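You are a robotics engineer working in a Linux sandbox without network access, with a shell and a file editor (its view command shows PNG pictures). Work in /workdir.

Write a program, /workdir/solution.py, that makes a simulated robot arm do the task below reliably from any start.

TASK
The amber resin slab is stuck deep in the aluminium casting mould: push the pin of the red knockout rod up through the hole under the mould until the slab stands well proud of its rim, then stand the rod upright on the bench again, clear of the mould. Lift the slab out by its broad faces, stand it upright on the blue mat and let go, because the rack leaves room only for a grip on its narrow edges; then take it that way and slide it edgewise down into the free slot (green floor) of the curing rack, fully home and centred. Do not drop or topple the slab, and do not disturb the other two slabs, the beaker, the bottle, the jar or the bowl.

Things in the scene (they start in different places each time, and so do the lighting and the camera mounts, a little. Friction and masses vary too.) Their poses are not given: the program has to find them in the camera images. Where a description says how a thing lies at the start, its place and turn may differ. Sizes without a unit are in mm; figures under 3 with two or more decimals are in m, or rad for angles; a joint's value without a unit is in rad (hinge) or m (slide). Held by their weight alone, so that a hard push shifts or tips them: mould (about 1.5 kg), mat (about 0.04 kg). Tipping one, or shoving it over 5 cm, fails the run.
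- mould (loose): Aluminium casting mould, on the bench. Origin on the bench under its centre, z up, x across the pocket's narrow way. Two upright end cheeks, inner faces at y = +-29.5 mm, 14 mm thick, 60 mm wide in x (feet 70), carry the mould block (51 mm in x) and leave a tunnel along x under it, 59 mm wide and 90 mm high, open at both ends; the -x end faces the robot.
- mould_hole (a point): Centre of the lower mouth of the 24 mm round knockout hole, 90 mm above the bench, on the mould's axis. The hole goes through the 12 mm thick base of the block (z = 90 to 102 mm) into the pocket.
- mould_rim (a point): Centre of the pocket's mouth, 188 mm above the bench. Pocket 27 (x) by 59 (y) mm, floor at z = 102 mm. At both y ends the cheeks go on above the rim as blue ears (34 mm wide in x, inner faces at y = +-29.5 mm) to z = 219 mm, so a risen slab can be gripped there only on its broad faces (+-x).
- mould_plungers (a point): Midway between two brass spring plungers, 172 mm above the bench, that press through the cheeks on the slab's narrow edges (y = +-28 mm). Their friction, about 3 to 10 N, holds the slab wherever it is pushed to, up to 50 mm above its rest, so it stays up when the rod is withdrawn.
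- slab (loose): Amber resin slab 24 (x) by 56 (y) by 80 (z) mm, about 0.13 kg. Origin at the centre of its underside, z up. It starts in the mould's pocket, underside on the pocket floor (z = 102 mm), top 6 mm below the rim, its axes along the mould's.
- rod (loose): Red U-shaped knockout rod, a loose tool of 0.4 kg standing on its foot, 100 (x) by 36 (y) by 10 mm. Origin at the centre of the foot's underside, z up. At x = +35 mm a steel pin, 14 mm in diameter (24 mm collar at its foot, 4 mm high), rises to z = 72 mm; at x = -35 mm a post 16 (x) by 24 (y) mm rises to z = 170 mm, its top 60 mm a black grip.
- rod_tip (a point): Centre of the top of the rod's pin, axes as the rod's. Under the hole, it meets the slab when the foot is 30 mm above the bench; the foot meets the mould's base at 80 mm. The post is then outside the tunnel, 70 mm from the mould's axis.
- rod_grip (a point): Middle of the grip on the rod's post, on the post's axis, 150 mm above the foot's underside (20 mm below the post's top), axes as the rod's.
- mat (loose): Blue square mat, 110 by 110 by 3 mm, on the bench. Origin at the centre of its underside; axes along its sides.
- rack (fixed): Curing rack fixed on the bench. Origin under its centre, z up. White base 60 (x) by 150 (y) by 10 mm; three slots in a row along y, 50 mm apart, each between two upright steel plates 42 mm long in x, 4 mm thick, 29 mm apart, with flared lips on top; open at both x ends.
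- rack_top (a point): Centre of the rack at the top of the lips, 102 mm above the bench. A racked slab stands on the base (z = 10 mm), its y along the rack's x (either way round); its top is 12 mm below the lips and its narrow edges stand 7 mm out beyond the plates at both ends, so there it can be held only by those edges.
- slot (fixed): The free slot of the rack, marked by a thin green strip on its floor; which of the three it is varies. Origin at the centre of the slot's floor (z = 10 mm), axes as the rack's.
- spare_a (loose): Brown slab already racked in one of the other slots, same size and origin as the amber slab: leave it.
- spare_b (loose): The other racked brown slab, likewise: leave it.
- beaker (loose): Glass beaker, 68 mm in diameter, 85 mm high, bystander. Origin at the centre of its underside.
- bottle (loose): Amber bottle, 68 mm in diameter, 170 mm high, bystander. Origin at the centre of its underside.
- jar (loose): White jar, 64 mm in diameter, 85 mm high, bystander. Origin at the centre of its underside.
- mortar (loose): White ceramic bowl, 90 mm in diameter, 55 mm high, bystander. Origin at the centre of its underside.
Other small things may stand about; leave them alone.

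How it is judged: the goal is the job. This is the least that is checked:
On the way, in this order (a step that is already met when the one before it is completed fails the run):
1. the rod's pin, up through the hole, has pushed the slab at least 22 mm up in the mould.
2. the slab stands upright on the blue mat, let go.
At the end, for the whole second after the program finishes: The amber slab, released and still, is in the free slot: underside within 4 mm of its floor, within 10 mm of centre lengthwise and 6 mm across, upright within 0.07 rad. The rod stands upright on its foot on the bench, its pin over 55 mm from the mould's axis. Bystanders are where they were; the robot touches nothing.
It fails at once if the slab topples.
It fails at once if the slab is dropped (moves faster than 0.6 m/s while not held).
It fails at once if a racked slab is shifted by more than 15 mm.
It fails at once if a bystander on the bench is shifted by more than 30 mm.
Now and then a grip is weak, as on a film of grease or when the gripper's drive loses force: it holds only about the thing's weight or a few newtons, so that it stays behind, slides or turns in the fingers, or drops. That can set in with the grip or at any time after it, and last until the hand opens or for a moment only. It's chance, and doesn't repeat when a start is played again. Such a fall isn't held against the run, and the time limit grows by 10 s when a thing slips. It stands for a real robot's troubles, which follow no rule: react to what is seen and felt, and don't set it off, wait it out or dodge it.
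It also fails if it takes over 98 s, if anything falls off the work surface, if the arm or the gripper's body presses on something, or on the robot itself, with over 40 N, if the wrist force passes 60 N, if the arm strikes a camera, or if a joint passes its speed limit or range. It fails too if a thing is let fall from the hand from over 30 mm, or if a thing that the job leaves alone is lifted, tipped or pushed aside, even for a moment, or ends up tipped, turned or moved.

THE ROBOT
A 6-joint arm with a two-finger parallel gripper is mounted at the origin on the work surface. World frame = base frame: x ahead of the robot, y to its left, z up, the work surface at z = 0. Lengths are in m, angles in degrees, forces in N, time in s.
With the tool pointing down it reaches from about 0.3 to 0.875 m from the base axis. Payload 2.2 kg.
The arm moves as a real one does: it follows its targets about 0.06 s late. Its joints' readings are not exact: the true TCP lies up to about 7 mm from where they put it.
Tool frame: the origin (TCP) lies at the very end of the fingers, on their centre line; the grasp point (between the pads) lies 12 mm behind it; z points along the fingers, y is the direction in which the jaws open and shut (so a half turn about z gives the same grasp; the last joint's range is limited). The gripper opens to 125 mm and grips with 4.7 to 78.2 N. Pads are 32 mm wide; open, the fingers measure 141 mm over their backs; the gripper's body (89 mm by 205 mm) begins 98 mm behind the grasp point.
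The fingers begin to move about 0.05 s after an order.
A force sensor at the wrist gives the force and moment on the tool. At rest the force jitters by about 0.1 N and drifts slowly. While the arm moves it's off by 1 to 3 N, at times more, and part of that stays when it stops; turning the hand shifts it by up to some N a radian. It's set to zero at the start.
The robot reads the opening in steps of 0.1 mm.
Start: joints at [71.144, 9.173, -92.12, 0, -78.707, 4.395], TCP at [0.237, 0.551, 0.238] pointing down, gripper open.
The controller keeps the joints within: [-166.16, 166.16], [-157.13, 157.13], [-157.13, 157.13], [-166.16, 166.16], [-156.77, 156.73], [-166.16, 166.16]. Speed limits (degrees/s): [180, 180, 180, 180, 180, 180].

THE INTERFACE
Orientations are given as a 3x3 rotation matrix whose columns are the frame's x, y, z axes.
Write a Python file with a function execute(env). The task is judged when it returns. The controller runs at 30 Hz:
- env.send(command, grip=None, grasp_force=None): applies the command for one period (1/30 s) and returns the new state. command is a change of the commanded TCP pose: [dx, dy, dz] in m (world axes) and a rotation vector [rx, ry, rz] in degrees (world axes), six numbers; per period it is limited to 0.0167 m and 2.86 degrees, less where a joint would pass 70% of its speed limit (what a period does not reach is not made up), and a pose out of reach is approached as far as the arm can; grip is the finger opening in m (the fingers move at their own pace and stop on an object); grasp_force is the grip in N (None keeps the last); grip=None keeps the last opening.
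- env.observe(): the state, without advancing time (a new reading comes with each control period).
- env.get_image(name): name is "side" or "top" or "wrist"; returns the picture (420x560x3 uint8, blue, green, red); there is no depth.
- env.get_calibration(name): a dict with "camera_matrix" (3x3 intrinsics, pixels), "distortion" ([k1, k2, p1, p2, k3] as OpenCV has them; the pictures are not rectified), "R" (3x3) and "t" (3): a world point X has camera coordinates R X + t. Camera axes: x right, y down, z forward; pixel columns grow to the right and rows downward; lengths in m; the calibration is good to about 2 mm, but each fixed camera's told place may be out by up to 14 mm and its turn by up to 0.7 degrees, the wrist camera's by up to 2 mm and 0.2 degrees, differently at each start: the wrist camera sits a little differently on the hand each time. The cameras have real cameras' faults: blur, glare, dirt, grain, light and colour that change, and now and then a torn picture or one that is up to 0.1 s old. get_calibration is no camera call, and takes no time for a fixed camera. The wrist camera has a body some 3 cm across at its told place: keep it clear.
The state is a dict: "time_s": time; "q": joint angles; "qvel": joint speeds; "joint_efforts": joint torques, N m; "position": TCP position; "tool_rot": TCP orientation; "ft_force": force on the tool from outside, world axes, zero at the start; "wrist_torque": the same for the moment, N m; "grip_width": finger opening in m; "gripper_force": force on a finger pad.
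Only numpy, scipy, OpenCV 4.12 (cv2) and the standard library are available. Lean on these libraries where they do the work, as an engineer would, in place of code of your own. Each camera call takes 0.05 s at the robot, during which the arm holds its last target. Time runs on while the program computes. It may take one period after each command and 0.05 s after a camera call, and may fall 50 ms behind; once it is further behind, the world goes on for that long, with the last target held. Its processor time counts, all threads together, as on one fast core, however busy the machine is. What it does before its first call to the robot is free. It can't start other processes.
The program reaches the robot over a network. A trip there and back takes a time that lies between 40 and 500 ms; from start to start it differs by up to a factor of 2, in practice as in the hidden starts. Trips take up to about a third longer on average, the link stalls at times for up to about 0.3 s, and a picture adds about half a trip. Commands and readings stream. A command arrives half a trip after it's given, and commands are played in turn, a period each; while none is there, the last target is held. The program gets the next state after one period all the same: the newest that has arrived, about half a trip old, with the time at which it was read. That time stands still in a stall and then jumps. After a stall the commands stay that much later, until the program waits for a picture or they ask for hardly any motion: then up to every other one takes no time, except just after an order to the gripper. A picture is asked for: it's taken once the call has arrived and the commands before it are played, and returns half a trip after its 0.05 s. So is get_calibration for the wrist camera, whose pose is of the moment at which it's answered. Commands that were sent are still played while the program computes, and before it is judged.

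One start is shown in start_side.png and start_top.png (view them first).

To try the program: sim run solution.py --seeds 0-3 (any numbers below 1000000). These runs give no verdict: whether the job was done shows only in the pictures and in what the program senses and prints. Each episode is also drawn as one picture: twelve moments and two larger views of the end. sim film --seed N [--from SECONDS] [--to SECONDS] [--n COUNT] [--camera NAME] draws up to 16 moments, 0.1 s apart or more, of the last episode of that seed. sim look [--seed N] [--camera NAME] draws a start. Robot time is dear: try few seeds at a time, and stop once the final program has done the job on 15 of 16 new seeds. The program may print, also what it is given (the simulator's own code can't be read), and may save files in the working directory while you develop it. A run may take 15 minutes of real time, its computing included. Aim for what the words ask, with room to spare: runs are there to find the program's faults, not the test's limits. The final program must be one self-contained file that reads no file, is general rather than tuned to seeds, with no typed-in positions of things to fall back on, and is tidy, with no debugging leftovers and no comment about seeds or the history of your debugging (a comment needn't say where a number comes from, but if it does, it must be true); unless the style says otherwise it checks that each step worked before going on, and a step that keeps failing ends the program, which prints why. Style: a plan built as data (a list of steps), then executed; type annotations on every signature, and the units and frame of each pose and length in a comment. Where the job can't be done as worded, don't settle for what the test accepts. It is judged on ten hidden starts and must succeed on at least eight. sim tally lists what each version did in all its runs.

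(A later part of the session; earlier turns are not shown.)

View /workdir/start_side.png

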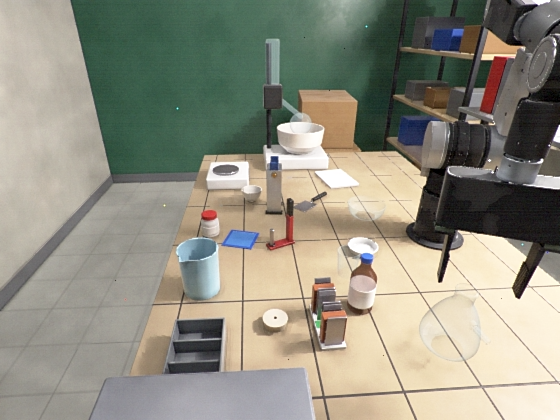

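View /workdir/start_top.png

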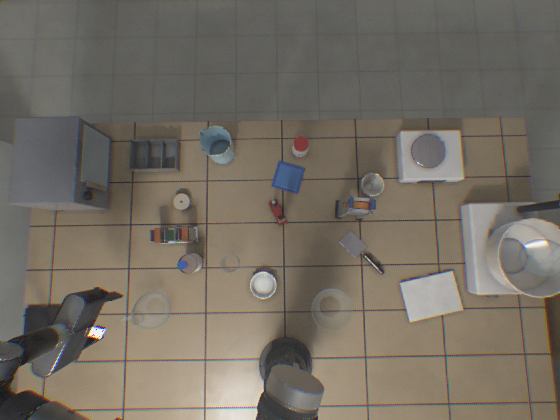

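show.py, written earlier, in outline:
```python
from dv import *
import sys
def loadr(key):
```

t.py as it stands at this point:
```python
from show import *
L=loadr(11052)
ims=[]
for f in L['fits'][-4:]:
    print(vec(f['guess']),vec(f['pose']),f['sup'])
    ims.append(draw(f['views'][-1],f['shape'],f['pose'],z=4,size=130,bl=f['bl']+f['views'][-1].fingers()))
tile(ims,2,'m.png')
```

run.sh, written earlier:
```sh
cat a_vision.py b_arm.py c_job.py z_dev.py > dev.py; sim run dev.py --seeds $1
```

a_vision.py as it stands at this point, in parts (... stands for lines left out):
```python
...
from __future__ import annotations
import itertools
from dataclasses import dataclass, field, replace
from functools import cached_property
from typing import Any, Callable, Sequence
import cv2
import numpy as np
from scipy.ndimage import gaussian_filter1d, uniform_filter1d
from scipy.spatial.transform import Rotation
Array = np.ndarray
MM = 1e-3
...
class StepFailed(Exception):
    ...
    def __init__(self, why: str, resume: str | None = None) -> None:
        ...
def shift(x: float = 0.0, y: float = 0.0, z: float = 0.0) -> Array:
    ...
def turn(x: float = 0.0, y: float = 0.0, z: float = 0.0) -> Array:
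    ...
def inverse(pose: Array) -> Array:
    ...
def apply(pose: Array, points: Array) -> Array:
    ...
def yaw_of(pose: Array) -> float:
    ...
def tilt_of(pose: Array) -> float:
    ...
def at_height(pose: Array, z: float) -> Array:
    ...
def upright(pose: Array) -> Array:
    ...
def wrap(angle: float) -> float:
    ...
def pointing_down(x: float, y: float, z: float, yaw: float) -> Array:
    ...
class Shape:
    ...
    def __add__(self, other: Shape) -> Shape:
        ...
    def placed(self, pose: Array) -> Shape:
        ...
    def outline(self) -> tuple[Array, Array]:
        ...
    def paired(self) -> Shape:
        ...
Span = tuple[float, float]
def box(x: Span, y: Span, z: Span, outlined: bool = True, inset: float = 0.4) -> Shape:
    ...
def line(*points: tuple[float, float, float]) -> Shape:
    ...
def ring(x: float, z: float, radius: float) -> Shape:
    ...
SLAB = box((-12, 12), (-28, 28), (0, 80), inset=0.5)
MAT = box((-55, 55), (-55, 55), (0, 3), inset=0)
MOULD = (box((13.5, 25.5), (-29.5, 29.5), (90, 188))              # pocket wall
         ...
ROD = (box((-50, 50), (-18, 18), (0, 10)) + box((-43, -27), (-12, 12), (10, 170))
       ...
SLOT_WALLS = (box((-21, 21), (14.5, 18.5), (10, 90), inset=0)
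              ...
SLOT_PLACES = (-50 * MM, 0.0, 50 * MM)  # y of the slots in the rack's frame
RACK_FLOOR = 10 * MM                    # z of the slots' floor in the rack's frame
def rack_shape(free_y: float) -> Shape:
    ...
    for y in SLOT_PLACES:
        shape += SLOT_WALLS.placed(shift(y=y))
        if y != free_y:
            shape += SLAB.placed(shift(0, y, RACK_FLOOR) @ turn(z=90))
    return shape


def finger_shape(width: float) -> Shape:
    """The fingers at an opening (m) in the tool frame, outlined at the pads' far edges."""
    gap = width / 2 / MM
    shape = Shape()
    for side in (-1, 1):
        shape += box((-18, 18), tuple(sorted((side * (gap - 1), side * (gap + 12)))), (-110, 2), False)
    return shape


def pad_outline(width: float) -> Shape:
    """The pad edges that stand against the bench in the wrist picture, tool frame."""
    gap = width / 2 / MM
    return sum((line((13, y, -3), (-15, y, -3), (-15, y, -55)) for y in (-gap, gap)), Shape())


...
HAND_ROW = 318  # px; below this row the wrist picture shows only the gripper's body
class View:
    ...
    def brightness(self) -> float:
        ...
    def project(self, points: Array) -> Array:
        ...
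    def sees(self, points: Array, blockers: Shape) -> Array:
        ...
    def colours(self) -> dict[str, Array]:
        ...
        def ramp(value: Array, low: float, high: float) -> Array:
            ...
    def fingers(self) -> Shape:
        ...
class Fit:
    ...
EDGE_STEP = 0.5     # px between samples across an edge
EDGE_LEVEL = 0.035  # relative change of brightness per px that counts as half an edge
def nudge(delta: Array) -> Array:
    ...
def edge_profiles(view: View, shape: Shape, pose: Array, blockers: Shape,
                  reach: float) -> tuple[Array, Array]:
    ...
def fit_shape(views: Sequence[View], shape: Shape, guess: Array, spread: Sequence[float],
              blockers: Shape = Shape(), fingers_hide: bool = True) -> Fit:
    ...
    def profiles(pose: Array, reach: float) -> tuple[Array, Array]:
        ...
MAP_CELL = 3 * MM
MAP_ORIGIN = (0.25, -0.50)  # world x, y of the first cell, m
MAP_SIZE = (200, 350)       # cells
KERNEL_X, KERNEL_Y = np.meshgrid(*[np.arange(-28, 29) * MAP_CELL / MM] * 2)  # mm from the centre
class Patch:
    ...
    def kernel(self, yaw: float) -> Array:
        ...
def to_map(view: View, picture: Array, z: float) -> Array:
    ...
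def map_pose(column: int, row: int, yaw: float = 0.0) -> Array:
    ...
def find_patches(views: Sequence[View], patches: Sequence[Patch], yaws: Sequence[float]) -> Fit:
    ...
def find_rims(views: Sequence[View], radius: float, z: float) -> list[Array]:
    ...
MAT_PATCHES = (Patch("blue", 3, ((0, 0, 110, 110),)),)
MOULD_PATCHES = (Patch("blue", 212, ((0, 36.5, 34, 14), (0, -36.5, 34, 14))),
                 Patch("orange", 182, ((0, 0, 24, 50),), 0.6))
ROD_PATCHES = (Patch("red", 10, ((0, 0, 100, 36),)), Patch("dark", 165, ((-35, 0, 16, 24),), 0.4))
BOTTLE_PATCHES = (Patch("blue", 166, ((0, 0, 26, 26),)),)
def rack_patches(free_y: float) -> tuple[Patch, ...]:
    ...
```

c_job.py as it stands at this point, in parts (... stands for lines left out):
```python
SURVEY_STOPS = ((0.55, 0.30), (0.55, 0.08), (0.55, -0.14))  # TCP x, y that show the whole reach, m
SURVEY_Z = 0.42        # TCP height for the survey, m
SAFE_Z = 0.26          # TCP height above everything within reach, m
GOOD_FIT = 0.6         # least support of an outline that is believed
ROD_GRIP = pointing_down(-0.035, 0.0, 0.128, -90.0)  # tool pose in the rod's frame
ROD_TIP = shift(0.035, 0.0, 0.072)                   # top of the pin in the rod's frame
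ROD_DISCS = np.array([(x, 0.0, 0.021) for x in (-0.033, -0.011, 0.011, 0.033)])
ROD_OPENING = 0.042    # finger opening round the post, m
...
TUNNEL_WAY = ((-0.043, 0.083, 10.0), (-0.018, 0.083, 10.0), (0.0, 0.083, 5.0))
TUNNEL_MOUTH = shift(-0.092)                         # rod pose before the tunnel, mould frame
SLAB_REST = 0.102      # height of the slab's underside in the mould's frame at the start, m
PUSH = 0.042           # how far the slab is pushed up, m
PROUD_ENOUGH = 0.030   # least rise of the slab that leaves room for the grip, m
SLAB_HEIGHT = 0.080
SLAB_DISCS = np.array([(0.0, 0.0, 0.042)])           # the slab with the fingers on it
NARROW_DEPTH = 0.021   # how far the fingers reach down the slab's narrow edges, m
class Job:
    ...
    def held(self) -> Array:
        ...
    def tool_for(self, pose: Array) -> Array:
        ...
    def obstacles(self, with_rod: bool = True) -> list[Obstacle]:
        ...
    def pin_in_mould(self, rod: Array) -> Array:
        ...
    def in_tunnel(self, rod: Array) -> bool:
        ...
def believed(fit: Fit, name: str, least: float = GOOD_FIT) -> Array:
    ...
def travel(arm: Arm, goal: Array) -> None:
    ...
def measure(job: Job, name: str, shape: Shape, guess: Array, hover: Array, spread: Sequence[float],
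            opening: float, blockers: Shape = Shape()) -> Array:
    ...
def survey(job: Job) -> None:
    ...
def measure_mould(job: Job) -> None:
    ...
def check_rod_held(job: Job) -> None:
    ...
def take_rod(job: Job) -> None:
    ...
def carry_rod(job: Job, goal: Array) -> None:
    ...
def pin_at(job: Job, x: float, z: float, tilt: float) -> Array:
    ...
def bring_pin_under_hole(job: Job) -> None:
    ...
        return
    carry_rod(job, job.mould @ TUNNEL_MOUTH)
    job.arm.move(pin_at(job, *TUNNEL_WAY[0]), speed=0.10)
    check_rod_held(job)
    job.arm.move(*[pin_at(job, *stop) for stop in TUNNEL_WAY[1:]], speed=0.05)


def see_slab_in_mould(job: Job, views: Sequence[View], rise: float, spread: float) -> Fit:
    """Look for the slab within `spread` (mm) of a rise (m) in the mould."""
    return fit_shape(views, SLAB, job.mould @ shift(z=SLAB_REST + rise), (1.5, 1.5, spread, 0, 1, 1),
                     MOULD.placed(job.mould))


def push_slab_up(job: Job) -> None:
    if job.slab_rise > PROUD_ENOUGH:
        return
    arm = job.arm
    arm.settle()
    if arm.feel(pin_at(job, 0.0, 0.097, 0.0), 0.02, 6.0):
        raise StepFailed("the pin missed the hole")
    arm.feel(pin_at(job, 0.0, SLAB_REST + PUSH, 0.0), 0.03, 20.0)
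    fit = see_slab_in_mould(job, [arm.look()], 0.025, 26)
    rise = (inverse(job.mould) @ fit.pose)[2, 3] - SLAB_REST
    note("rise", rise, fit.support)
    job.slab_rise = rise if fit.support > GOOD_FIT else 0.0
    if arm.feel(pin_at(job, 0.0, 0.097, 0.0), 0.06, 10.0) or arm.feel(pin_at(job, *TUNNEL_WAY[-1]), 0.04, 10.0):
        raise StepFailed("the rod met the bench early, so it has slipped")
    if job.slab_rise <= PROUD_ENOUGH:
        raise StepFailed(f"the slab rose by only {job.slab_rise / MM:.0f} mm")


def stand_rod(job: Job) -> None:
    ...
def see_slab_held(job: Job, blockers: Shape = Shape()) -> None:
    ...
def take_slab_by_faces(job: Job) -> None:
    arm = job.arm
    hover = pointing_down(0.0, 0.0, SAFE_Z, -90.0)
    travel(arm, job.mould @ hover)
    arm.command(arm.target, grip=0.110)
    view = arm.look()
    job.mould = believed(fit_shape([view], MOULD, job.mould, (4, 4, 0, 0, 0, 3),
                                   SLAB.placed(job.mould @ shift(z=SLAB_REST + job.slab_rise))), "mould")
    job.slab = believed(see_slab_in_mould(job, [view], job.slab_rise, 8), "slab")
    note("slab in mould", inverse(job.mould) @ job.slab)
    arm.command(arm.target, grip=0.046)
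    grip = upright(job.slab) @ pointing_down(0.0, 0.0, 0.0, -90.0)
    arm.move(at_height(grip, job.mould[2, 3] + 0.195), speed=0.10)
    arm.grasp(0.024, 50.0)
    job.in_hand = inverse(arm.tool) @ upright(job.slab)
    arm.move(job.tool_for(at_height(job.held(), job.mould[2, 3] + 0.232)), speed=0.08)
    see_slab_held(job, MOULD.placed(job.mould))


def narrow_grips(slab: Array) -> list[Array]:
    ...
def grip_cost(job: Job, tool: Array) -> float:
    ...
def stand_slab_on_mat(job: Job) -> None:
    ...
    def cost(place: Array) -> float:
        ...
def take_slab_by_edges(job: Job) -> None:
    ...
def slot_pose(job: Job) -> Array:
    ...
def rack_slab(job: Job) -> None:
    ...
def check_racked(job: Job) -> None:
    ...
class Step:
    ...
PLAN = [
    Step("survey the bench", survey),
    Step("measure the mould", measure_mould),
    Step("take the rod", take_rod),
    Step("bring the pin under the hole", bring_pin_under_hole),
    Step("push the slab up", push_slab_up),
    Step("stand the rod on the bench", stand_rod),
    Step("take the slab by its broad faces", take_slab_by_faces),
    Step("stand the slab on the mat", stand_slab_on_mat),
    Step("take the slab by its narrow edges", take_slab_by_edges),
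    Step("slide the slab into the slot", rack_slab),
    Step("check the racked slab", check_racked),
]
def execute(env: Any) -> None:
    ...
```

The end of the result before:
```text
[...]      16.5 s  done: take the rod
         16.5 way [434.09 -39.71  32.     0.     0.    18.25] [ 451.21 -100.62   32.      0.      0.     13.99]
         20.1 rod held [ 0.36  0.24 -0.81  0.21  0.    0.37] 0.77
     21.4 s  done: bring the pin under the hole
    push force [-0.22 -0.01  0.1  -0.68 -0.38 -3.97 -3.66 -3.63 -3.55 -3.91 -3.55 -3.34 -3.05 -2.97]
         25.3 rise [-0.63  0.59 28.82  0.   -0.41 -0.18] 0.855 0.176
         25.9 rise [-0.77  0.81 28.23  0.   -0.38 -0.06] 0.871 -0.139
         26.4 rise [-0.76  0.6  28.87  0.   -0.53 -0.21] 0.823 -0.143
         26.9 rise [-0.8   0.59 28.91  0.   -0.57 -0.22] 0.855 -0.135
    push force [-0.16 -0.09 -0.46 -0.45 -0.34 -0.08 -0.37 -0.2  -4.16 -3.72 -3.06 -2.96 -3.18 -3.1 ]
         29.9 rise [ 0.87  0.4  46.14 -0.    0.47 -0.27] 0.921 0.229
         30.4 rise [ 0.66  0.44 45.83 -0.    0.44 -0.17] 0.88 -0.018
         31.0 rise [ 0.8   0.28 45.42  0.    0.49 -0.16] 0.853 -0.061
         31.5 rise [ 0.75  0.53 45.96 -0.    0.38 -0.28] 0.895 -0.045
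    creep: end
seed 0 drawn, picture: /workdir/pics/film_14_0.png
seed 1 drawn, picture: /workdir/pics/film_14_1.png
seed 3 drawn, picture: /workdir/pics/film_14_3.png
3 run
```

```bash
cd /workdir; cat > exp.py <<'E'

def _creep(job):
    arm=job.arm
    arm.settle(); f0=arm.force(6)
    arm.feel(pin_at(job, 0.0, 0.097, 0.0), 0.02, 6.0)
    def watch(k):
        for i in range(k):
            fit = see_slab_in_mould(job, [arm.look()], 0.025, 26)
            note('rise',inverse(job.mould@shift(z=SLAB_REST)) @ fit.pose,fit.support,arm.force(4)[2]-f0[2]); arm.wait(0.2)
    for top,dx,v in ((0.030,0,0.001),(0.032,0.004,0.002),(0.034,-0.004,0.002),(0.047,0,0.002)):
        print('trial',top,dx,v)
        arm.feel(pin_at(job, 0.0, SLAB_REST + top-0.004, 0.0), 0.03, 20.0)
        arm.move(pin_at(job, dx, SLAB_REST + top, 0.0),speed=0.005);arm.wait(0.3)
        n=len(arm.states)
        arm.move(pin_at(job, dx, SLAB_REST + top-0.002, 0.0),speed=v)
        print('release force',np.array([s['ft_force'][2]-f0[2] for s in arm.states[n::3]]))
        arm.move(pin_at(job, 0, SLAB_REST + top-0.018, 0.0),speed=0.05)
        watch(3)
    raise StepFailed('end')
PLAN[4]=Step('creep',_creep)
E
cat a_vision.py b_arm.py c_job.py z_dev.py exp.py > dev2.py; sim run dev2.py --seeds 3
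```

```text
seed 3: ran (53.14 s, 0.82 s of it while the program computed)
  peaks (forces smoothed over 0.04 s; joint_speed as a share of its limit): {'wrist_N': 8.3, 'joint_speed': 0.43}
  printed:
    KEY 11052
      6.1 s  done: survey the bench
     10.3 s  done: measure the mould
         16.1 rod in hand [ 0.12  0.08  0.02 -0.04  0.01  0.08]
         17.5 rod held [-0.03  0.25 -1.44  0.09  0.16  0.21] 0.912
     17.5 s  done: take the rod
         17.5 way [438.73 -72.73  32.     0.     0.     8.35] [ 442.96 -138.72   32.      0.      0.      3.57]
         21.2 rod held [ 0.26 -0.14 -0.64  0.17  0.14  0.12] 0.949
     22.6 s  done: bring the pin under the hole
    trial 0.03 0 0.001
    release force [-3.19 -3.14 -3.17 -3.23 -3.19 -3.1  -3.2  -3.22 -3.2  -3.18 -3.24 -3.02 -2.43 -1.61 -0.76 -0.09 -0.35 -0.35 -0.47 -0.18 -0.15 -0.27 -0.32]
         30.2 rise [-0.5   0.39 21.9   0.   -0.35 -0.01] 0.85 0.2
         30.8 rise [-0.67  0.52 17.18  0.   -0.37  0.11] 0.877 0.014
         31.4 rise [-0.73  0.33 12.33 -0.   -0.43  0.06] 1.0 -0.148
    trial 0.032 0.004 0.002
    release force [-3.09 -3.09 -3.24 -3.17 -2.98 -2.64 -2.19 -1.98 -1.8  -1.08  0.07 -0.15 -0.04]
         36.9 rise [ 0.59  0.04 24.8  -0.    0.33 -0.16] 0.855 0.248
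         37.5 rise [ 0.4  -0.   21.08 -0.    0.26 -0.27] 0.81 0.17
         38.1 rise [ 0.55 -0.05 17.14  0.    0.37  0.2 ] 0.947 0.1
    trial 0.034 -0.004 0.002
    release force [-2.91 -2.94 -2.88 -2.84 -2.69 -1.89 -1.26 -0.83 -0.37  0.27  0.13  0.05  0.03]
         43.6 rise [ 0.78 -0.25 32.6  -0.    0.46  0.18] 0.855 0.354
         44.2 rise [ 0.79 -0.07 31.65 -0.    0.51  0.17] 0.853 0.238
         44.8 rise [ 0.75 -0.3  32.69  0.    0.43  0.2 ] 0.841 0.268
    trial 0.047 0 0.002
    release force [-3.74 -3.85 -3.95 -3.93 -3.86 -3.88 -3.88 -3.81 -3.34 -3.14 -2.09 -0.82  0.02]
         50.3 rise [-1.27  0.97 35.36 -0.   -0.81 -0.04] 0.8 0.378
         50.9 rise [-1.47  0.37 35.03 -0.   -0.96  0.03] 0.769 0.177
         51.5 rise [-1.41  0.45 31.86  0.   -0.95 -0.08] 0.842 0.093
    creep: end
seed 3 drawn, picture: /workdir/pics/film_15_3.png
1 run
```

```bash
cd /workdir; cat > t.py <<'E'
from show import *
ims=[]
for k,n in ((11052,12),(11580,3)):
  L=loadr(k)
  for f in L['fits'][-n:]:
    ims.append(draw(f['views'][-1],f['shape'],f['pose'],z=2,size=170,bl=f['bl']+f['views'][-1].fingers(),txt='%.1f'%f['t']))
tile(ims,6,'m.png')
plot(loadr(11052),23,53)
E
python3 t.py
```

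View /workdir/m.png

View /workdir/f.png

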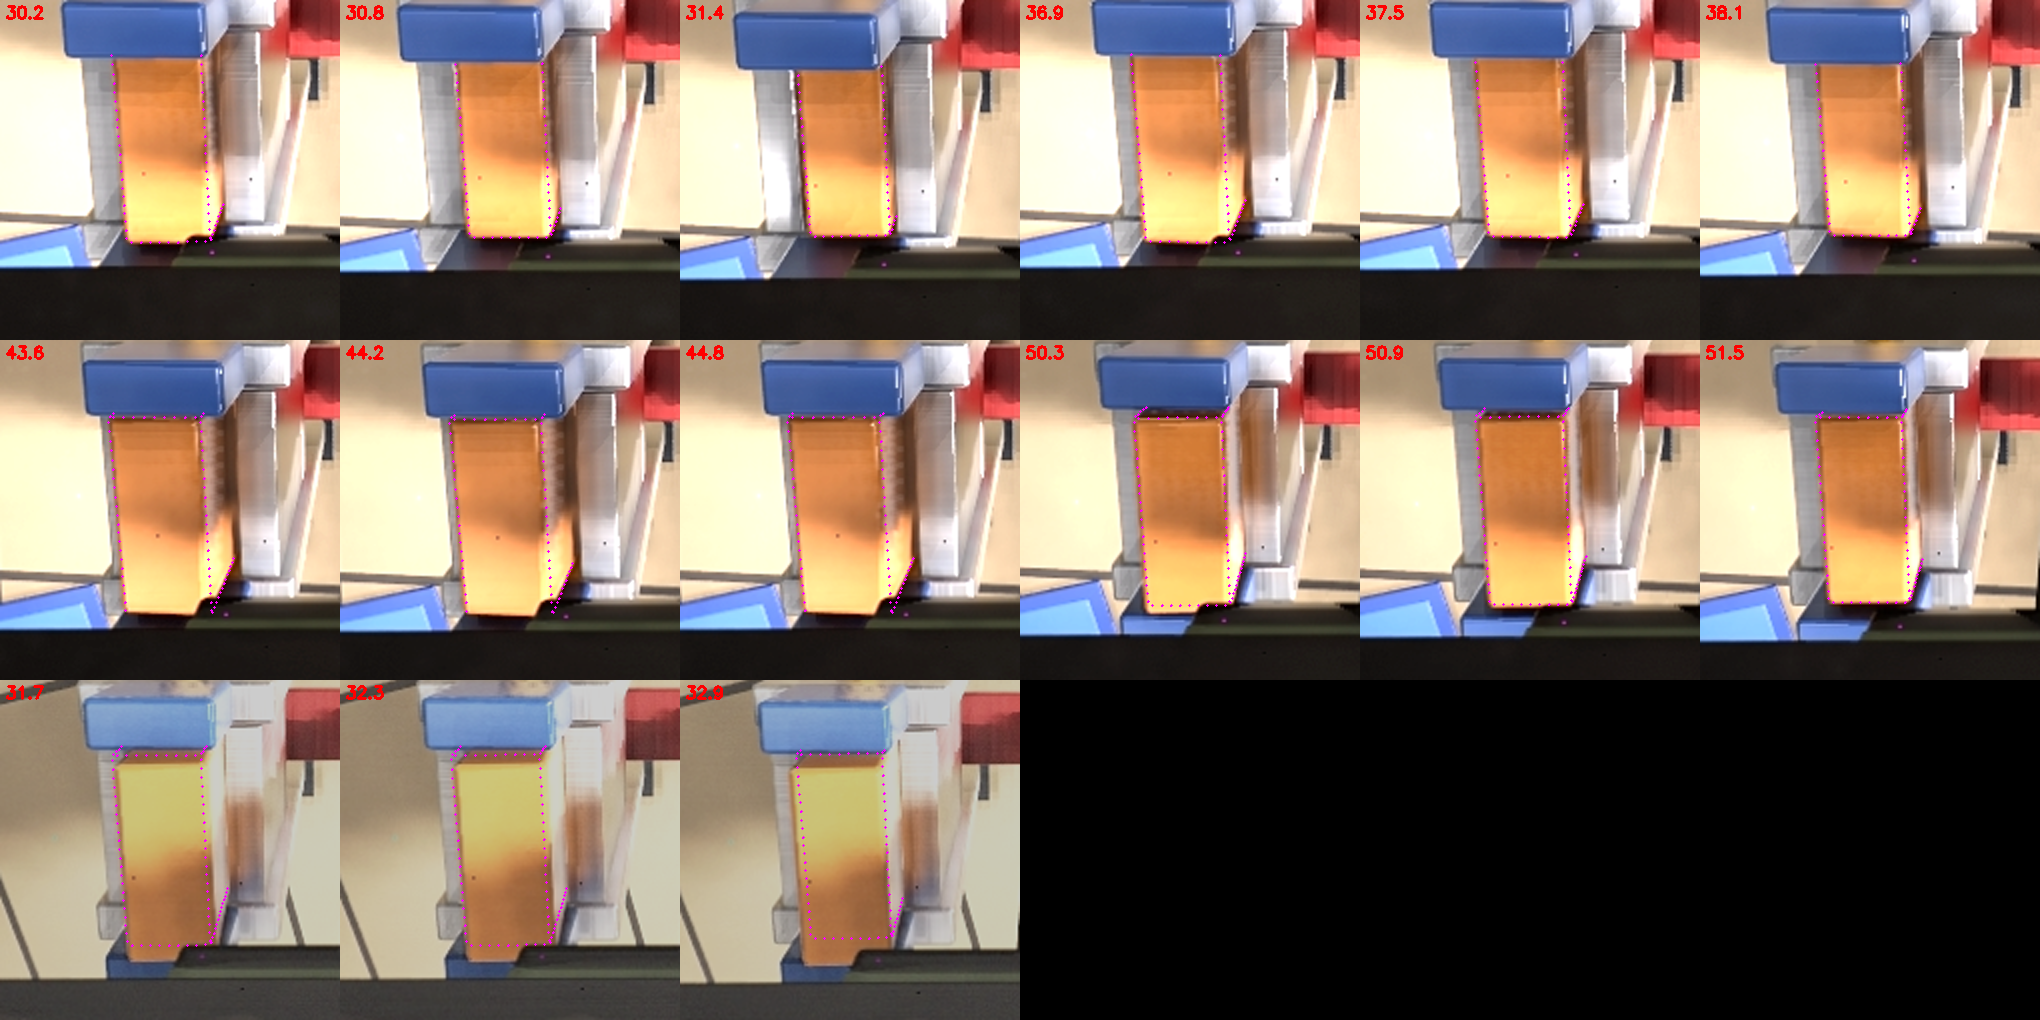

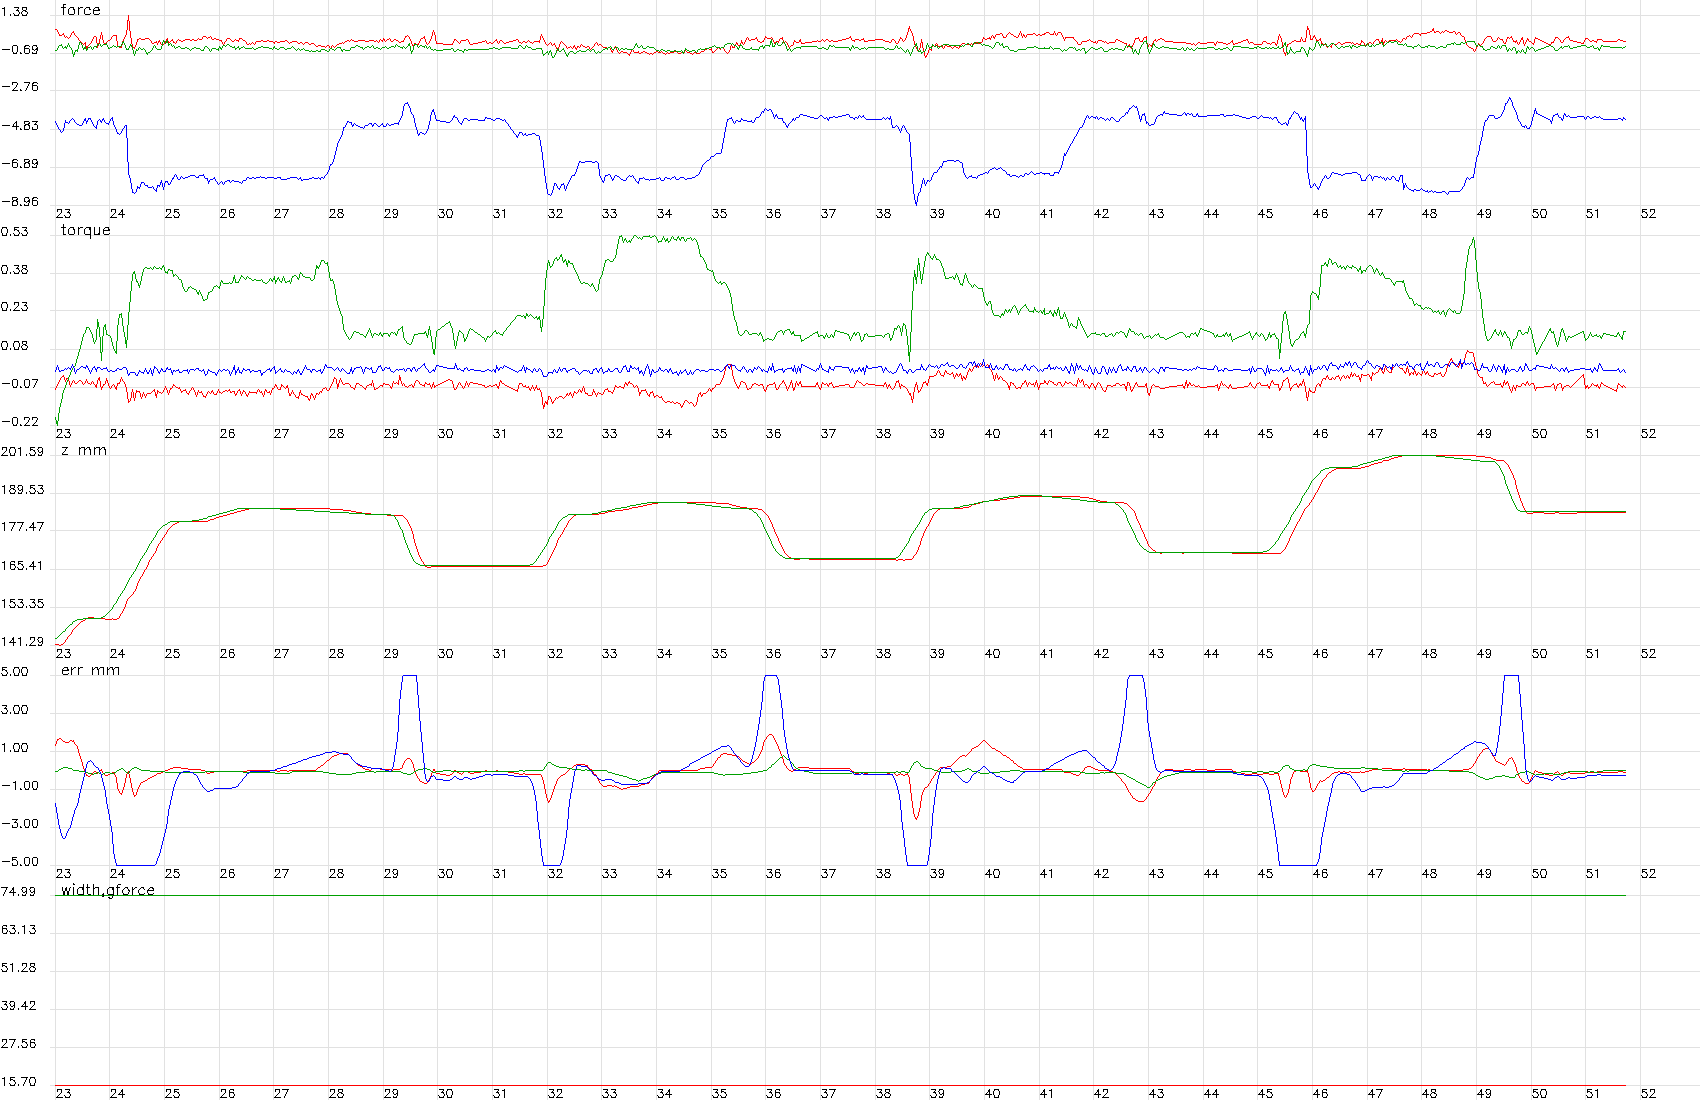

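```bash
cd /workdir; python3 - <<'E'
s=open('a_vision.py').read()
a=s.index('def finger_shape'); b=s.index('def pad_outline')
s=s[:a]+'''def finger_shape(width: float) -> Shape:
    """The fingers and their slides at an opening (m), tool frame."""
    gap = width / 2 / MM
    return (box((-18, 18), (gap - 1, gap + 12), (-110, 2), outlined=False)
            + box((-20, 20), (gap, gap + 42), (-112, -104), outlined=False)).paired()


'''+s[b:]
open('a_vision.py','w').write(s)
s=open('c_job.py').read()
a=s.index('def see_slab_in_mould'); b=s.index('def push_slab_up')
s=s[:a]+'''def see_slab_in_mould(job: Job, view: View) -> Fit:
    """Look for the slab at any height in the mould, and note how far it has risen."""
    mould = MOULD.placed(job.mould)
    fit = max((fit_shape([view], SLAB, job.mould @ shift(z=SLAB_REST + rise), (2.5, 1, 5, 0, 0, 3), mould)
               for rise in np.arange(0.004, 0.060, 0.009)), key=lambda fit: fit.support)
    job.slab_rise = (inverse(job.mould) @ fit.pose)[2, 3] - SLAB_REST if fit.support > GOOD_FIT else 0.0
    note("rise", inverse(job.mould @ shift(z=SLAB_REST)) @ fit.pose, fit.support)
    return fit


'''+s[b:]
a=s.index('    fit = see_slab_in_mould(job, [arm.look()], 0.025'); b=s.index('    if arm.feel(pin_at(job, 0.0, 0.097, 0.0), 0.06')
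s=s[:a]+'''    note("pushF", arm.force(30) - f0, arm.force(4) - f0)
    arm.move(shift(z=-0.008) @ arm.target, speed=0.03)
    see_slab_in_mould(job, arm.look())
    note("restF", arm.force(4) - f0)
'''+s[b:]
s=s.replace("""    arm.settle()
    if arm.feel(pin_at""","""    arm.settle()
    f0 = arm.force(5)
    if arm.feel(pin_at""")
s=s.replace('''believed(see_slab_in_mould(job, [view], job.slab_rise, 8), "slab")
    note("slab in mould", inverse(job.mould) @ job.slab)''','''believed(see_slab_in_mould(job, view), "slab")
    if job.slab_rise < 0.022:
        raise StepFailed("the slab has sunk")
    f0 = arm.force(5)''')
s=s.replace('''    see_slab_held(job, MOULD.placed(job.mould))''','''    see_slab_held(job, MOULD.placed(job.mould))
    note("weight", arm.force(5) - f0)''')
open('c_job.py','w').write(s)
E
bash run.sh 0,1,2,4,5,6
```

```text
seed 0: ran (60.24 s, 1.05 s of it while the program computed)
  peaks (forces smoothed over 0.04 s; joint_speed as a share of its limit): {'wrist_N': 12.88, 'joint_speed': 0.37}
  printed:
    KEY 11580
      5.9 s  done: survey the bench
     10.2 s  done: measure the mould
         16.2 rod in hand [-0.29 -0.56  0.06 -0.04 -0.01  0.68]
         17.5 rod held [ 0.01  0.08 -1.27 -0.13  0.02 -0.  ] 0.905
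     17.5 s  done: take the rod
         17.5 way [ 428.97 -238.45   32.      0.      0.    -12.6 ]
         20.9 rod held [ 0.55  0.21 -2.14 -0.24  0.45 -0.17] 0.827
     22.2 s  done: bring the pin under the hole
         25.6 pushF [ 0.05 -0.25 -3.4 ] [ 0.26 -0.23 -3.04]
         26.5 rise [-3.46 -0.2  45.3   0.    0.   -0.18] 0.833
         26.5 restF [ 0.21 -0.25  0.17]
     28.4 s  done: push the slab up
         30.6 way [452.01  -8.46  32.     0.     0.   -27.74]
         34.6 rod down True [452.37  -8.6   -1.98   0.    -0.   -27.74] [452.42  -8.88  -1.98   0.     0.   -27.77]
     36.2 s  done: stand the rod on the bench
         38.8 rise [-1.31  0.34 41.98  0.    0.    0.1 ] 0.96
         42.6 slab held [ 2.4   0.36 -1.68 -0.14 -0.98  0.08] 0.859
         42.6 weight [-0.09 -0.13 -1.7 ]
     42.6 s  done: take the slab by its broad faces
         42.6 place [658.  79.   3.   0.   0. -30.] 89.986
         47.1 slab held [ 1.07  0.15 -1.49  0.   -0.45  0.1 ] 0.704
         49.4 slab down True [658.26  79.17   2.02   0.     0.   -30.  ]
     50.6 s  done: stand the slab on the mat
         55.6 slab on mat [659.54  79.64  -0.11   0.     0.   -30.57]
         57.6 slab in hand [ 0.49  0.64 -0.05 -0.01 -0.01  0.21]
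         58.4 slab held [ 2.13  2.33 -1.66 -0.47  1.23 -0.13] 0.761
     58.4 s  done: take the slab by its narrow edges
         58.4 way [490. 294. 122.   0.   0. -90.]
    slide the slab into the slot: the thing held left the fingers
seed 1: ran (69.86 s, 1.01 s of it while the program computed)
  peaks (forces smoothed over 0.04 s; joint_speed as a share of its limit): {'wrist_N': 10.01, 'joint_speed': 0.46}
  printed:
    KEY 40705
      5.8 s  done: survey the bench
      9.7 s  done: measure the mould
         15.1 rod in hand [-0.42  1.22  0.03 -0.04  0.01 -0.53]
         16.4 rod held [ 0.35 -2.02  0.3  -0.01  0.17  0.03] 0.76
     16.4 s  done: take the rod
         16.4 way [434.01 -39.67  32.     0.     0.    18.19] [ 451.16 -100.53   32.      0.      0.     13.95]
         20.0 rod held [ 0.06 -0.01  0.7   0.16  0.01  0.26] 0.878
     21.3 s  done: bring the pin under the hole
         24.7 pushF [ 0.17 -0.08 -3.4 ] [ 0.23 -0.02 -3.15]
         25.6 rise [-1.03  0.41 43.28  0.    0.   -0.74] 0.9
         25.6 restF [ 0.24 -0.03  0.1 ]
     27.6 s  done: push the slab up
         29.6 way [433.83 -40.47  32.     0.     0.    18.62] [516.5   59.6   32.     0.     0.    28.33]
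         33.8 rod down True [516.57  59.48  -3.76   0.    -0.    28.33] [516.88  61.58  -3.8    0.     0.    26.97]
     35.4 s  done: stand the rod on the bench
         37.3 rise [-0.5  -0.49 44.4   0.    0.    0.07] 0.946
         41.1 slab held [ 1.12 -0.06  0.4  -0.48 -0.23  0.12] 0.929
         41.1 weight [ 0.03  0.01 -1.58]
     41.1 s  done: take the slab by its broad faces
         41.1 place [688. 148.   3.   0.   0.  60.] 89.991
         45.0 slab held [ 0.62  0.14 -0.96 -0.26  0.58 -0.34] 0.918
         47.3 slab down True [688.2  148.07   1.85  -0.     0.    60.  ]
     48.4 s  done: stand the slab on the mat
         53.2 slab on mat [689.19 148.98  -0.36   0.     0.    61.09]
         55.1 slab in hand [-0.5  -0.26 -0.1   0.01  0.05 -0.56]
         56.2 slab held [-0.23 -0.03 -0.4  -0.18  0.33  0.04] 0.97
     56.2 s  done: take the slab by its narrow edges
         56.2 way [459.88 442.53 122.     0.     0.    84.  ]
         60.0 rack [454.46 353.86  -2.23   0.     0.    -5.89]
         61.3 rack [454.08 354.05  -1.96   0.     0.    -5.76]
         61.7 slab held [-0.48 -0.09  0.4  -0.47  1.   -0.11] 0.825
         66.9 racked True [ 0.3  -0.21 -1.04 -0.   -0.   -0.  ]
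     68.2 s  done: slide the slab into the slot
         68.5 final [-0.02 -0.13 -0.81  0.41 -0.1  -0.13] 0.74
     68.5 s  done: check the racked slab
seed 2: ran (71.28 s, 0.98 s of it while the program computed)
  peaks (forces smoothed over 0.04 s; joint_speed as a share of its limit): {'wrist_N': 28.2, 'joint_speed': 0.42}
  printed:
    KEY -3940
      6.0 s  done: survey the bench
     10.7 s  done: measure the mould
         17.2 rod in hand [ 0.07 -0.45  0.03 -0.03 -0.   -0.  ]
         18.5 rod held [-0.17  0.38 -1.49 -0.01  0.28 -0.07] 0.869
     18.5 s  done: take the rod
         18.5 way [ 602.02 -118.49   32.      0.      0.    -10.59]
         22.4 rod held [-0.15  0.87 -2.77  0.04  0.15 -0.16] 0.907
     23.7 s  done: bring the pin under the hole
         27.1 pushF [ 0.08  0.04 -3.38] [ 0.13  0.08 -2.95]
         28.1 rise [-1.6   0.42 40.3   0.    0.   -1.31] 0.901
         28.1 restF [ 0.2   0.11 -0.08]
     30.1 s  done: push the slab up
         32.1 way [470.22 158.86  32.     0.     0.     5.82]
         36.4 rod down True [470.19 158.91  -2.28   0.     0.     5.82] [471.45 159.15  -2.32   0.     0.     5.63]
     38.1 s  done: stand the rod on the bench
         41.1 rise [-1.85  0.   41.7   0.    0.    0.81] 0.973
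         45.0 slab held [ 1.16  0.11 -1.56  0.22  0.45 -0.09] 0.94
         45.0 weight [ 0.06  0.02 -1.29]
     45.0 s  done: take the slab by its broad faces
         45.0 place [577.  61.   3.   0.   0.  45.] 89.993
         48.7 slab held [ 0.93  0.17 -1.49 -0.13 -0.    0.26] 0.942
         51.0 slab down True [577.17  60.94   2.76   0.     0.    45.  ]
     52.2 s  done: stand the slab on the mat
         57.1 slab on mat [577.17  61.64   0.36   0.     0.    44.74]
         59.1 slab in hand [ 0.08  0.66  0.02 -0.01  0.04 -0.73]
         60.2 slab held [-2.76 -0.17 -2.09 -0.42 -1.61  0.18] 0.714
     60.2 s  done: take the slab by its narrow edges
         60.2 way [490.66 404.81 122.     0.     0.    84.  ]
         64.0 rack [487.87 368.91  -3.69   0.     0.    -8.23]
         65.6 rack [487.33 369.14  -3.21   0.     0.    -8.62]
         66.0 slab held [-2.38 -0.69 -3.53  0.32 -0.96  0.11] 0.776
    slide the slab into the slot: the slab caught on the rack
seed 4: ran (71.08 s, 1.17 s of it while the program computed)
  peaks (forces smoothed over 0.04 s; joint_speed as a share of its limit): {'wrist_N': 10.03, 'joint_speed': 0.4}
  printed:
    KEY 23292
      6.1 s  done: survey the bench
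     10.3 s  done: measure the mould
         16.1 rod in hand [-0.51 -0.43 -0.05 -0.03  0.02  0.83]
         17.4 rod held [ 0.    0.02 -0.06  0.18  0.05 -0.13] 0.888
     17.4 s  done: take the rod
         17.4 way [ 501.55 -206.91   32.      0.      0.    -10.89]
         20.5 rod held [ 0.56  0.13 -1.52  0.23  0.28 -0.52] 0.883
     21.8 s  done: bring the pin under the hole
         25.1 pushF [ 0.12 -0.14 -3.17] [ 0.12 -0.22 -2.76]
         26.1 rise [-2.73 -0.44 46.19  0.    0.   -0.27] 0.881
         26.1 restF [ 0.36 -0.16  0.17]
     28.1 s  done: push the slab up
         30.1 way [533.8  -19.16  32.     0.     0.    -7.05]
         33.9 rod down True [534.22 -19.11  -2.69   0.     0.    -7.05] [529.95 -19.03  -2.68   0.     0.    -5.54]
     35.4 s  done: stand the rod on the bench
         37.9 rise [-0.81 -0.03 41.7   0.    0.    0.51] 0.932
         41.6 slab held [ 1.3  -0.04  0.73  0.38 -0.51  0.34] 0.892
         41.6 weight [ 0.07 -0.12 -1.24]
     41.6 s  done: take the slab by its broad faces
         41.6 place [604. 118.   3.   0.   0.  45.] 89.99
         45.9 slab held [ 1.22  0.11  0.05 -0.03 -0.27  0.1 ] 0.928
         48.2 slab down True [604.24 118.18   0.58  -0.     0.    45.  ]
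     49.4 s  done: stand the slab on the mat
         54.2 slab on mat [605.3  118.75  -1.89   0.     0.    45.1 ]
         56.1 slab in hand [-0.13  0.48 -0.08  0.03  0.05 -0.37]
         57.1 slab held [ 0.15  0.22 -0.51  0.15 -0.04  0.1 ] 0.99
     57.1 s  done: take the slab by its narrow edges
         57.1 way [567.73 459.67 122.     0.     0.    96.  ]
         60.9 rack [578.83 397.63  -2.08   0.     0.     4.26]
         62.3 rack [578.14 397.44  -2.83   0.     0.     4.29]
         62.6 slab held [ 0.13 -1.12  0.2  -0.62  0.27  0.24] 0.949
         68.0 racked True [ 0.24 -0.27 -2.37  0.   -0.   -0.  ]
     69.3 s  done: slide the slab into the slot
         69.7 final [ 0.33 -1.44  0.2   0.26 -0.28  0.36] 0.883
     69.7 s  done: check the racked slab
seed 5: ran (68.74 s, 1.14 s of it while the program computed)
  peaks (forces smoothed over 0.04 s; joint_speed as a share of its limit): {'wrist_N': 11.18, 'joint_speed': 0.45}
  printed:
    KEY 18071
      6.0 s  done: survey the bench
     10.3 s  done: measure the mould
         15.9 rod in hand [-0.3  -0.33 -0.07 -0.04  0.04 -0.15]
         17.2 rod held [ 0.18 -0.19 -0.77  0.19  0.44  0.17] 0.911
     17.2 s  done: take the rod
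         17.2 way [518.86 -51.5   32.     0.     0.    -5.43]
         19.8 rod held [-0.15  1.06 -3.08 -0.14  0.21  0.38] 0.913
     21.1 s  done: bring the pin under the hole
         24.5 pushF [-0.38  0.01 -3.58] [-0.15  0.03 -3.2 ]
         25.4 rise [-2.38  0.38 38.79  0.    0.   -1.02] 0.914
         25.4 restF [ 0.1  -0.06  0.04]
     27.4 s  done: push the slab up
         29.4 way [496.56  -1.78  32.     0.     0.   -17.11]
         32.4 rod down True [496.64  -1.58  -2.27   0.     0.   -17.11] [493.4   -0.64  -2.56   0.     0.   -15.98]
     34.1 s  done: stand the rod on the bench
         36.3 rise [-2.46 -0.03 41.9   0.    0.    0.77] 0.946
         40.1 slab held [ 3.39 -0.29  0.21 -0.02 -1.9   0.43] 0.964
         40.1 weight [-0.05 -0.12 -1.38]
     40.1 s  done: take the slab by its broad faces
         40.1 place [584.34 129.39   3.     0.     0.   -45.  ] 107.994
         43.6 slab held [ 2.67 -0.28  0.62  0.27 -1.42  0.34] 0.867
         45.9 slab down True [584.56 129.77   1.38   0.     0.   -45.  ]
     47.1 s  done: stand the slab on the mat
         52.1 slab on mat [586.85 128.12  -0.91   0.     0.   -45.23]
         54.0 slab in hand [ 0.87  0.15  0.   -0.06 -0.02 -0.2 ]
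         55.2 slab held [-0.03  0.   -0.27  0.41 -0.65 -0.08] 0.812
     55.2 s  done: take the slab by its narrow edges
         55.2 way [ 558.67  411.14  122.     -0.     -0.   -102.  ]
         58.7 rack [541.16 327.24  -2.94   0.     0.   -11.62]
         60.0 rack [541.03 327.34  -2.64   0.     0.   -11.51]
         60.4 slab held [-0.2   0.16 -0.78  0.35 -0.08  0.05] 0.99
         65.7 racked True [-0.49  0.13 -1.43  0.   -0.    0.  ]
     67.0 s  done: slide the slab into the slot
         67.4 final [-0.47  1.51 -1.57  0.58 -0.42  0.05] 0.868
     67.4 s  done: check the racked slab
seed 6: ran (67.02 s, 0.88 s of it while the program computed)
  peaks (forces smoothed over 0.04 s; joint_speed as a share of its limit): {'wrist_N': 21.21, 'joint_speed': 0.44}
  printed:
    KEY -10355
      5.8 s  done: survey the bench
      9.9 s  done: measure the mould
         15.9 rod in hand [-0.44  0.42  0.04 -0.04  0.01 -0.27]
         17.4 rod held [ 0.08  0.13 -1.29  0.23  0.02  0.11] 0.857
     17.4 s  done: take the rod
         17.4 way [596.84 -93.95  32.     0.     0.    -2.19]
         20.6 rod held [ 0.31 -0.59 -0.6   0.46  0.36 -0.1 ] 0.903
     21.9 s  done: bring the pin under the hole
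         25.2 pushF [ 0.12 -0.09 -2.94] [ 0.21 -0.03 -2.51]
         26.2 rise [-1.4   0.37 41.22  0.    0.   -1.14] 0.899
         26.2 restF [ 0.24 -0.09  0.18]
     28.2 s  done: push the slab up
         30.2 way [499.62  84.7   32.     0.     0.    31.74]
         33.9 rod down True [499.99  84.65  -3.41  -0.     0.    31.74] [500.08  86.53  -3.41   0.     0.    31.95]
     35.5 s  done: stand the rod on the bench
         37.9 rise [-1.01 -0.68 43.84  0.    0.    0.62] 0.959
         41.6 slab held [ 0.86 -0.06  0.92 -0.75 -0.03  0.18] 0.929
         41.6 weight [ 0.05  0.08 -1.21]
     41.6 s  done: take the slab by its broad faces
         41.6 place [714.96  84.59   3.     0.     0.    90.  ] 336.218
         45.5 slab held [ 0.95  0.19  0.49 -0.33 -0.14  0.13] 0.845
         47.9 slab down True [715.22  84.65   1.29  -0.     0.    90.  ]
     49.1 s  done: stand the slab on the mat
         54.0 slab on mat [714.1   85.09   0.68   0.     0.    89.97]
         55.8 slab in hand [-0.41  0.9  -0.08  0.02  0.03  0.5 ]
         56.7 slab held [-2.72  0.88 -2.07  0.35 -1.83 -0.03] 0.758
     56.7 s  done: take the slab by its narrow edges
         56.7 way [583. 340. 122.   0.   0.  90.]
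         60.1 rack [586.37 279.16  -1.54   0.     0.    -0.64]
         61.5 rack [585.52 278.98  -2.26   0.     0.    -1.06]
         61.8 slab held [-2.54  0.62 -3.18  0.24 -2.19 -0.18] 0.697
    slide the slab into the slot: the slab caught on the rack
seed 0 drawn, picture: /workdir/pics/film_21_0.png
seed 1 drawn, picture: /workdir/pics/film_21_1.png
seed 2 drawn, picture: /workdir/pics/film_21_2.png
seed 4 drawn, picture: /workdir/pics/film_21_4.png
seed 5 drawn, picture: /workdir/pics/film_21_5.png
seed 6 drawn, picture: /workdir/pics/film_21_6.png
6 run
```

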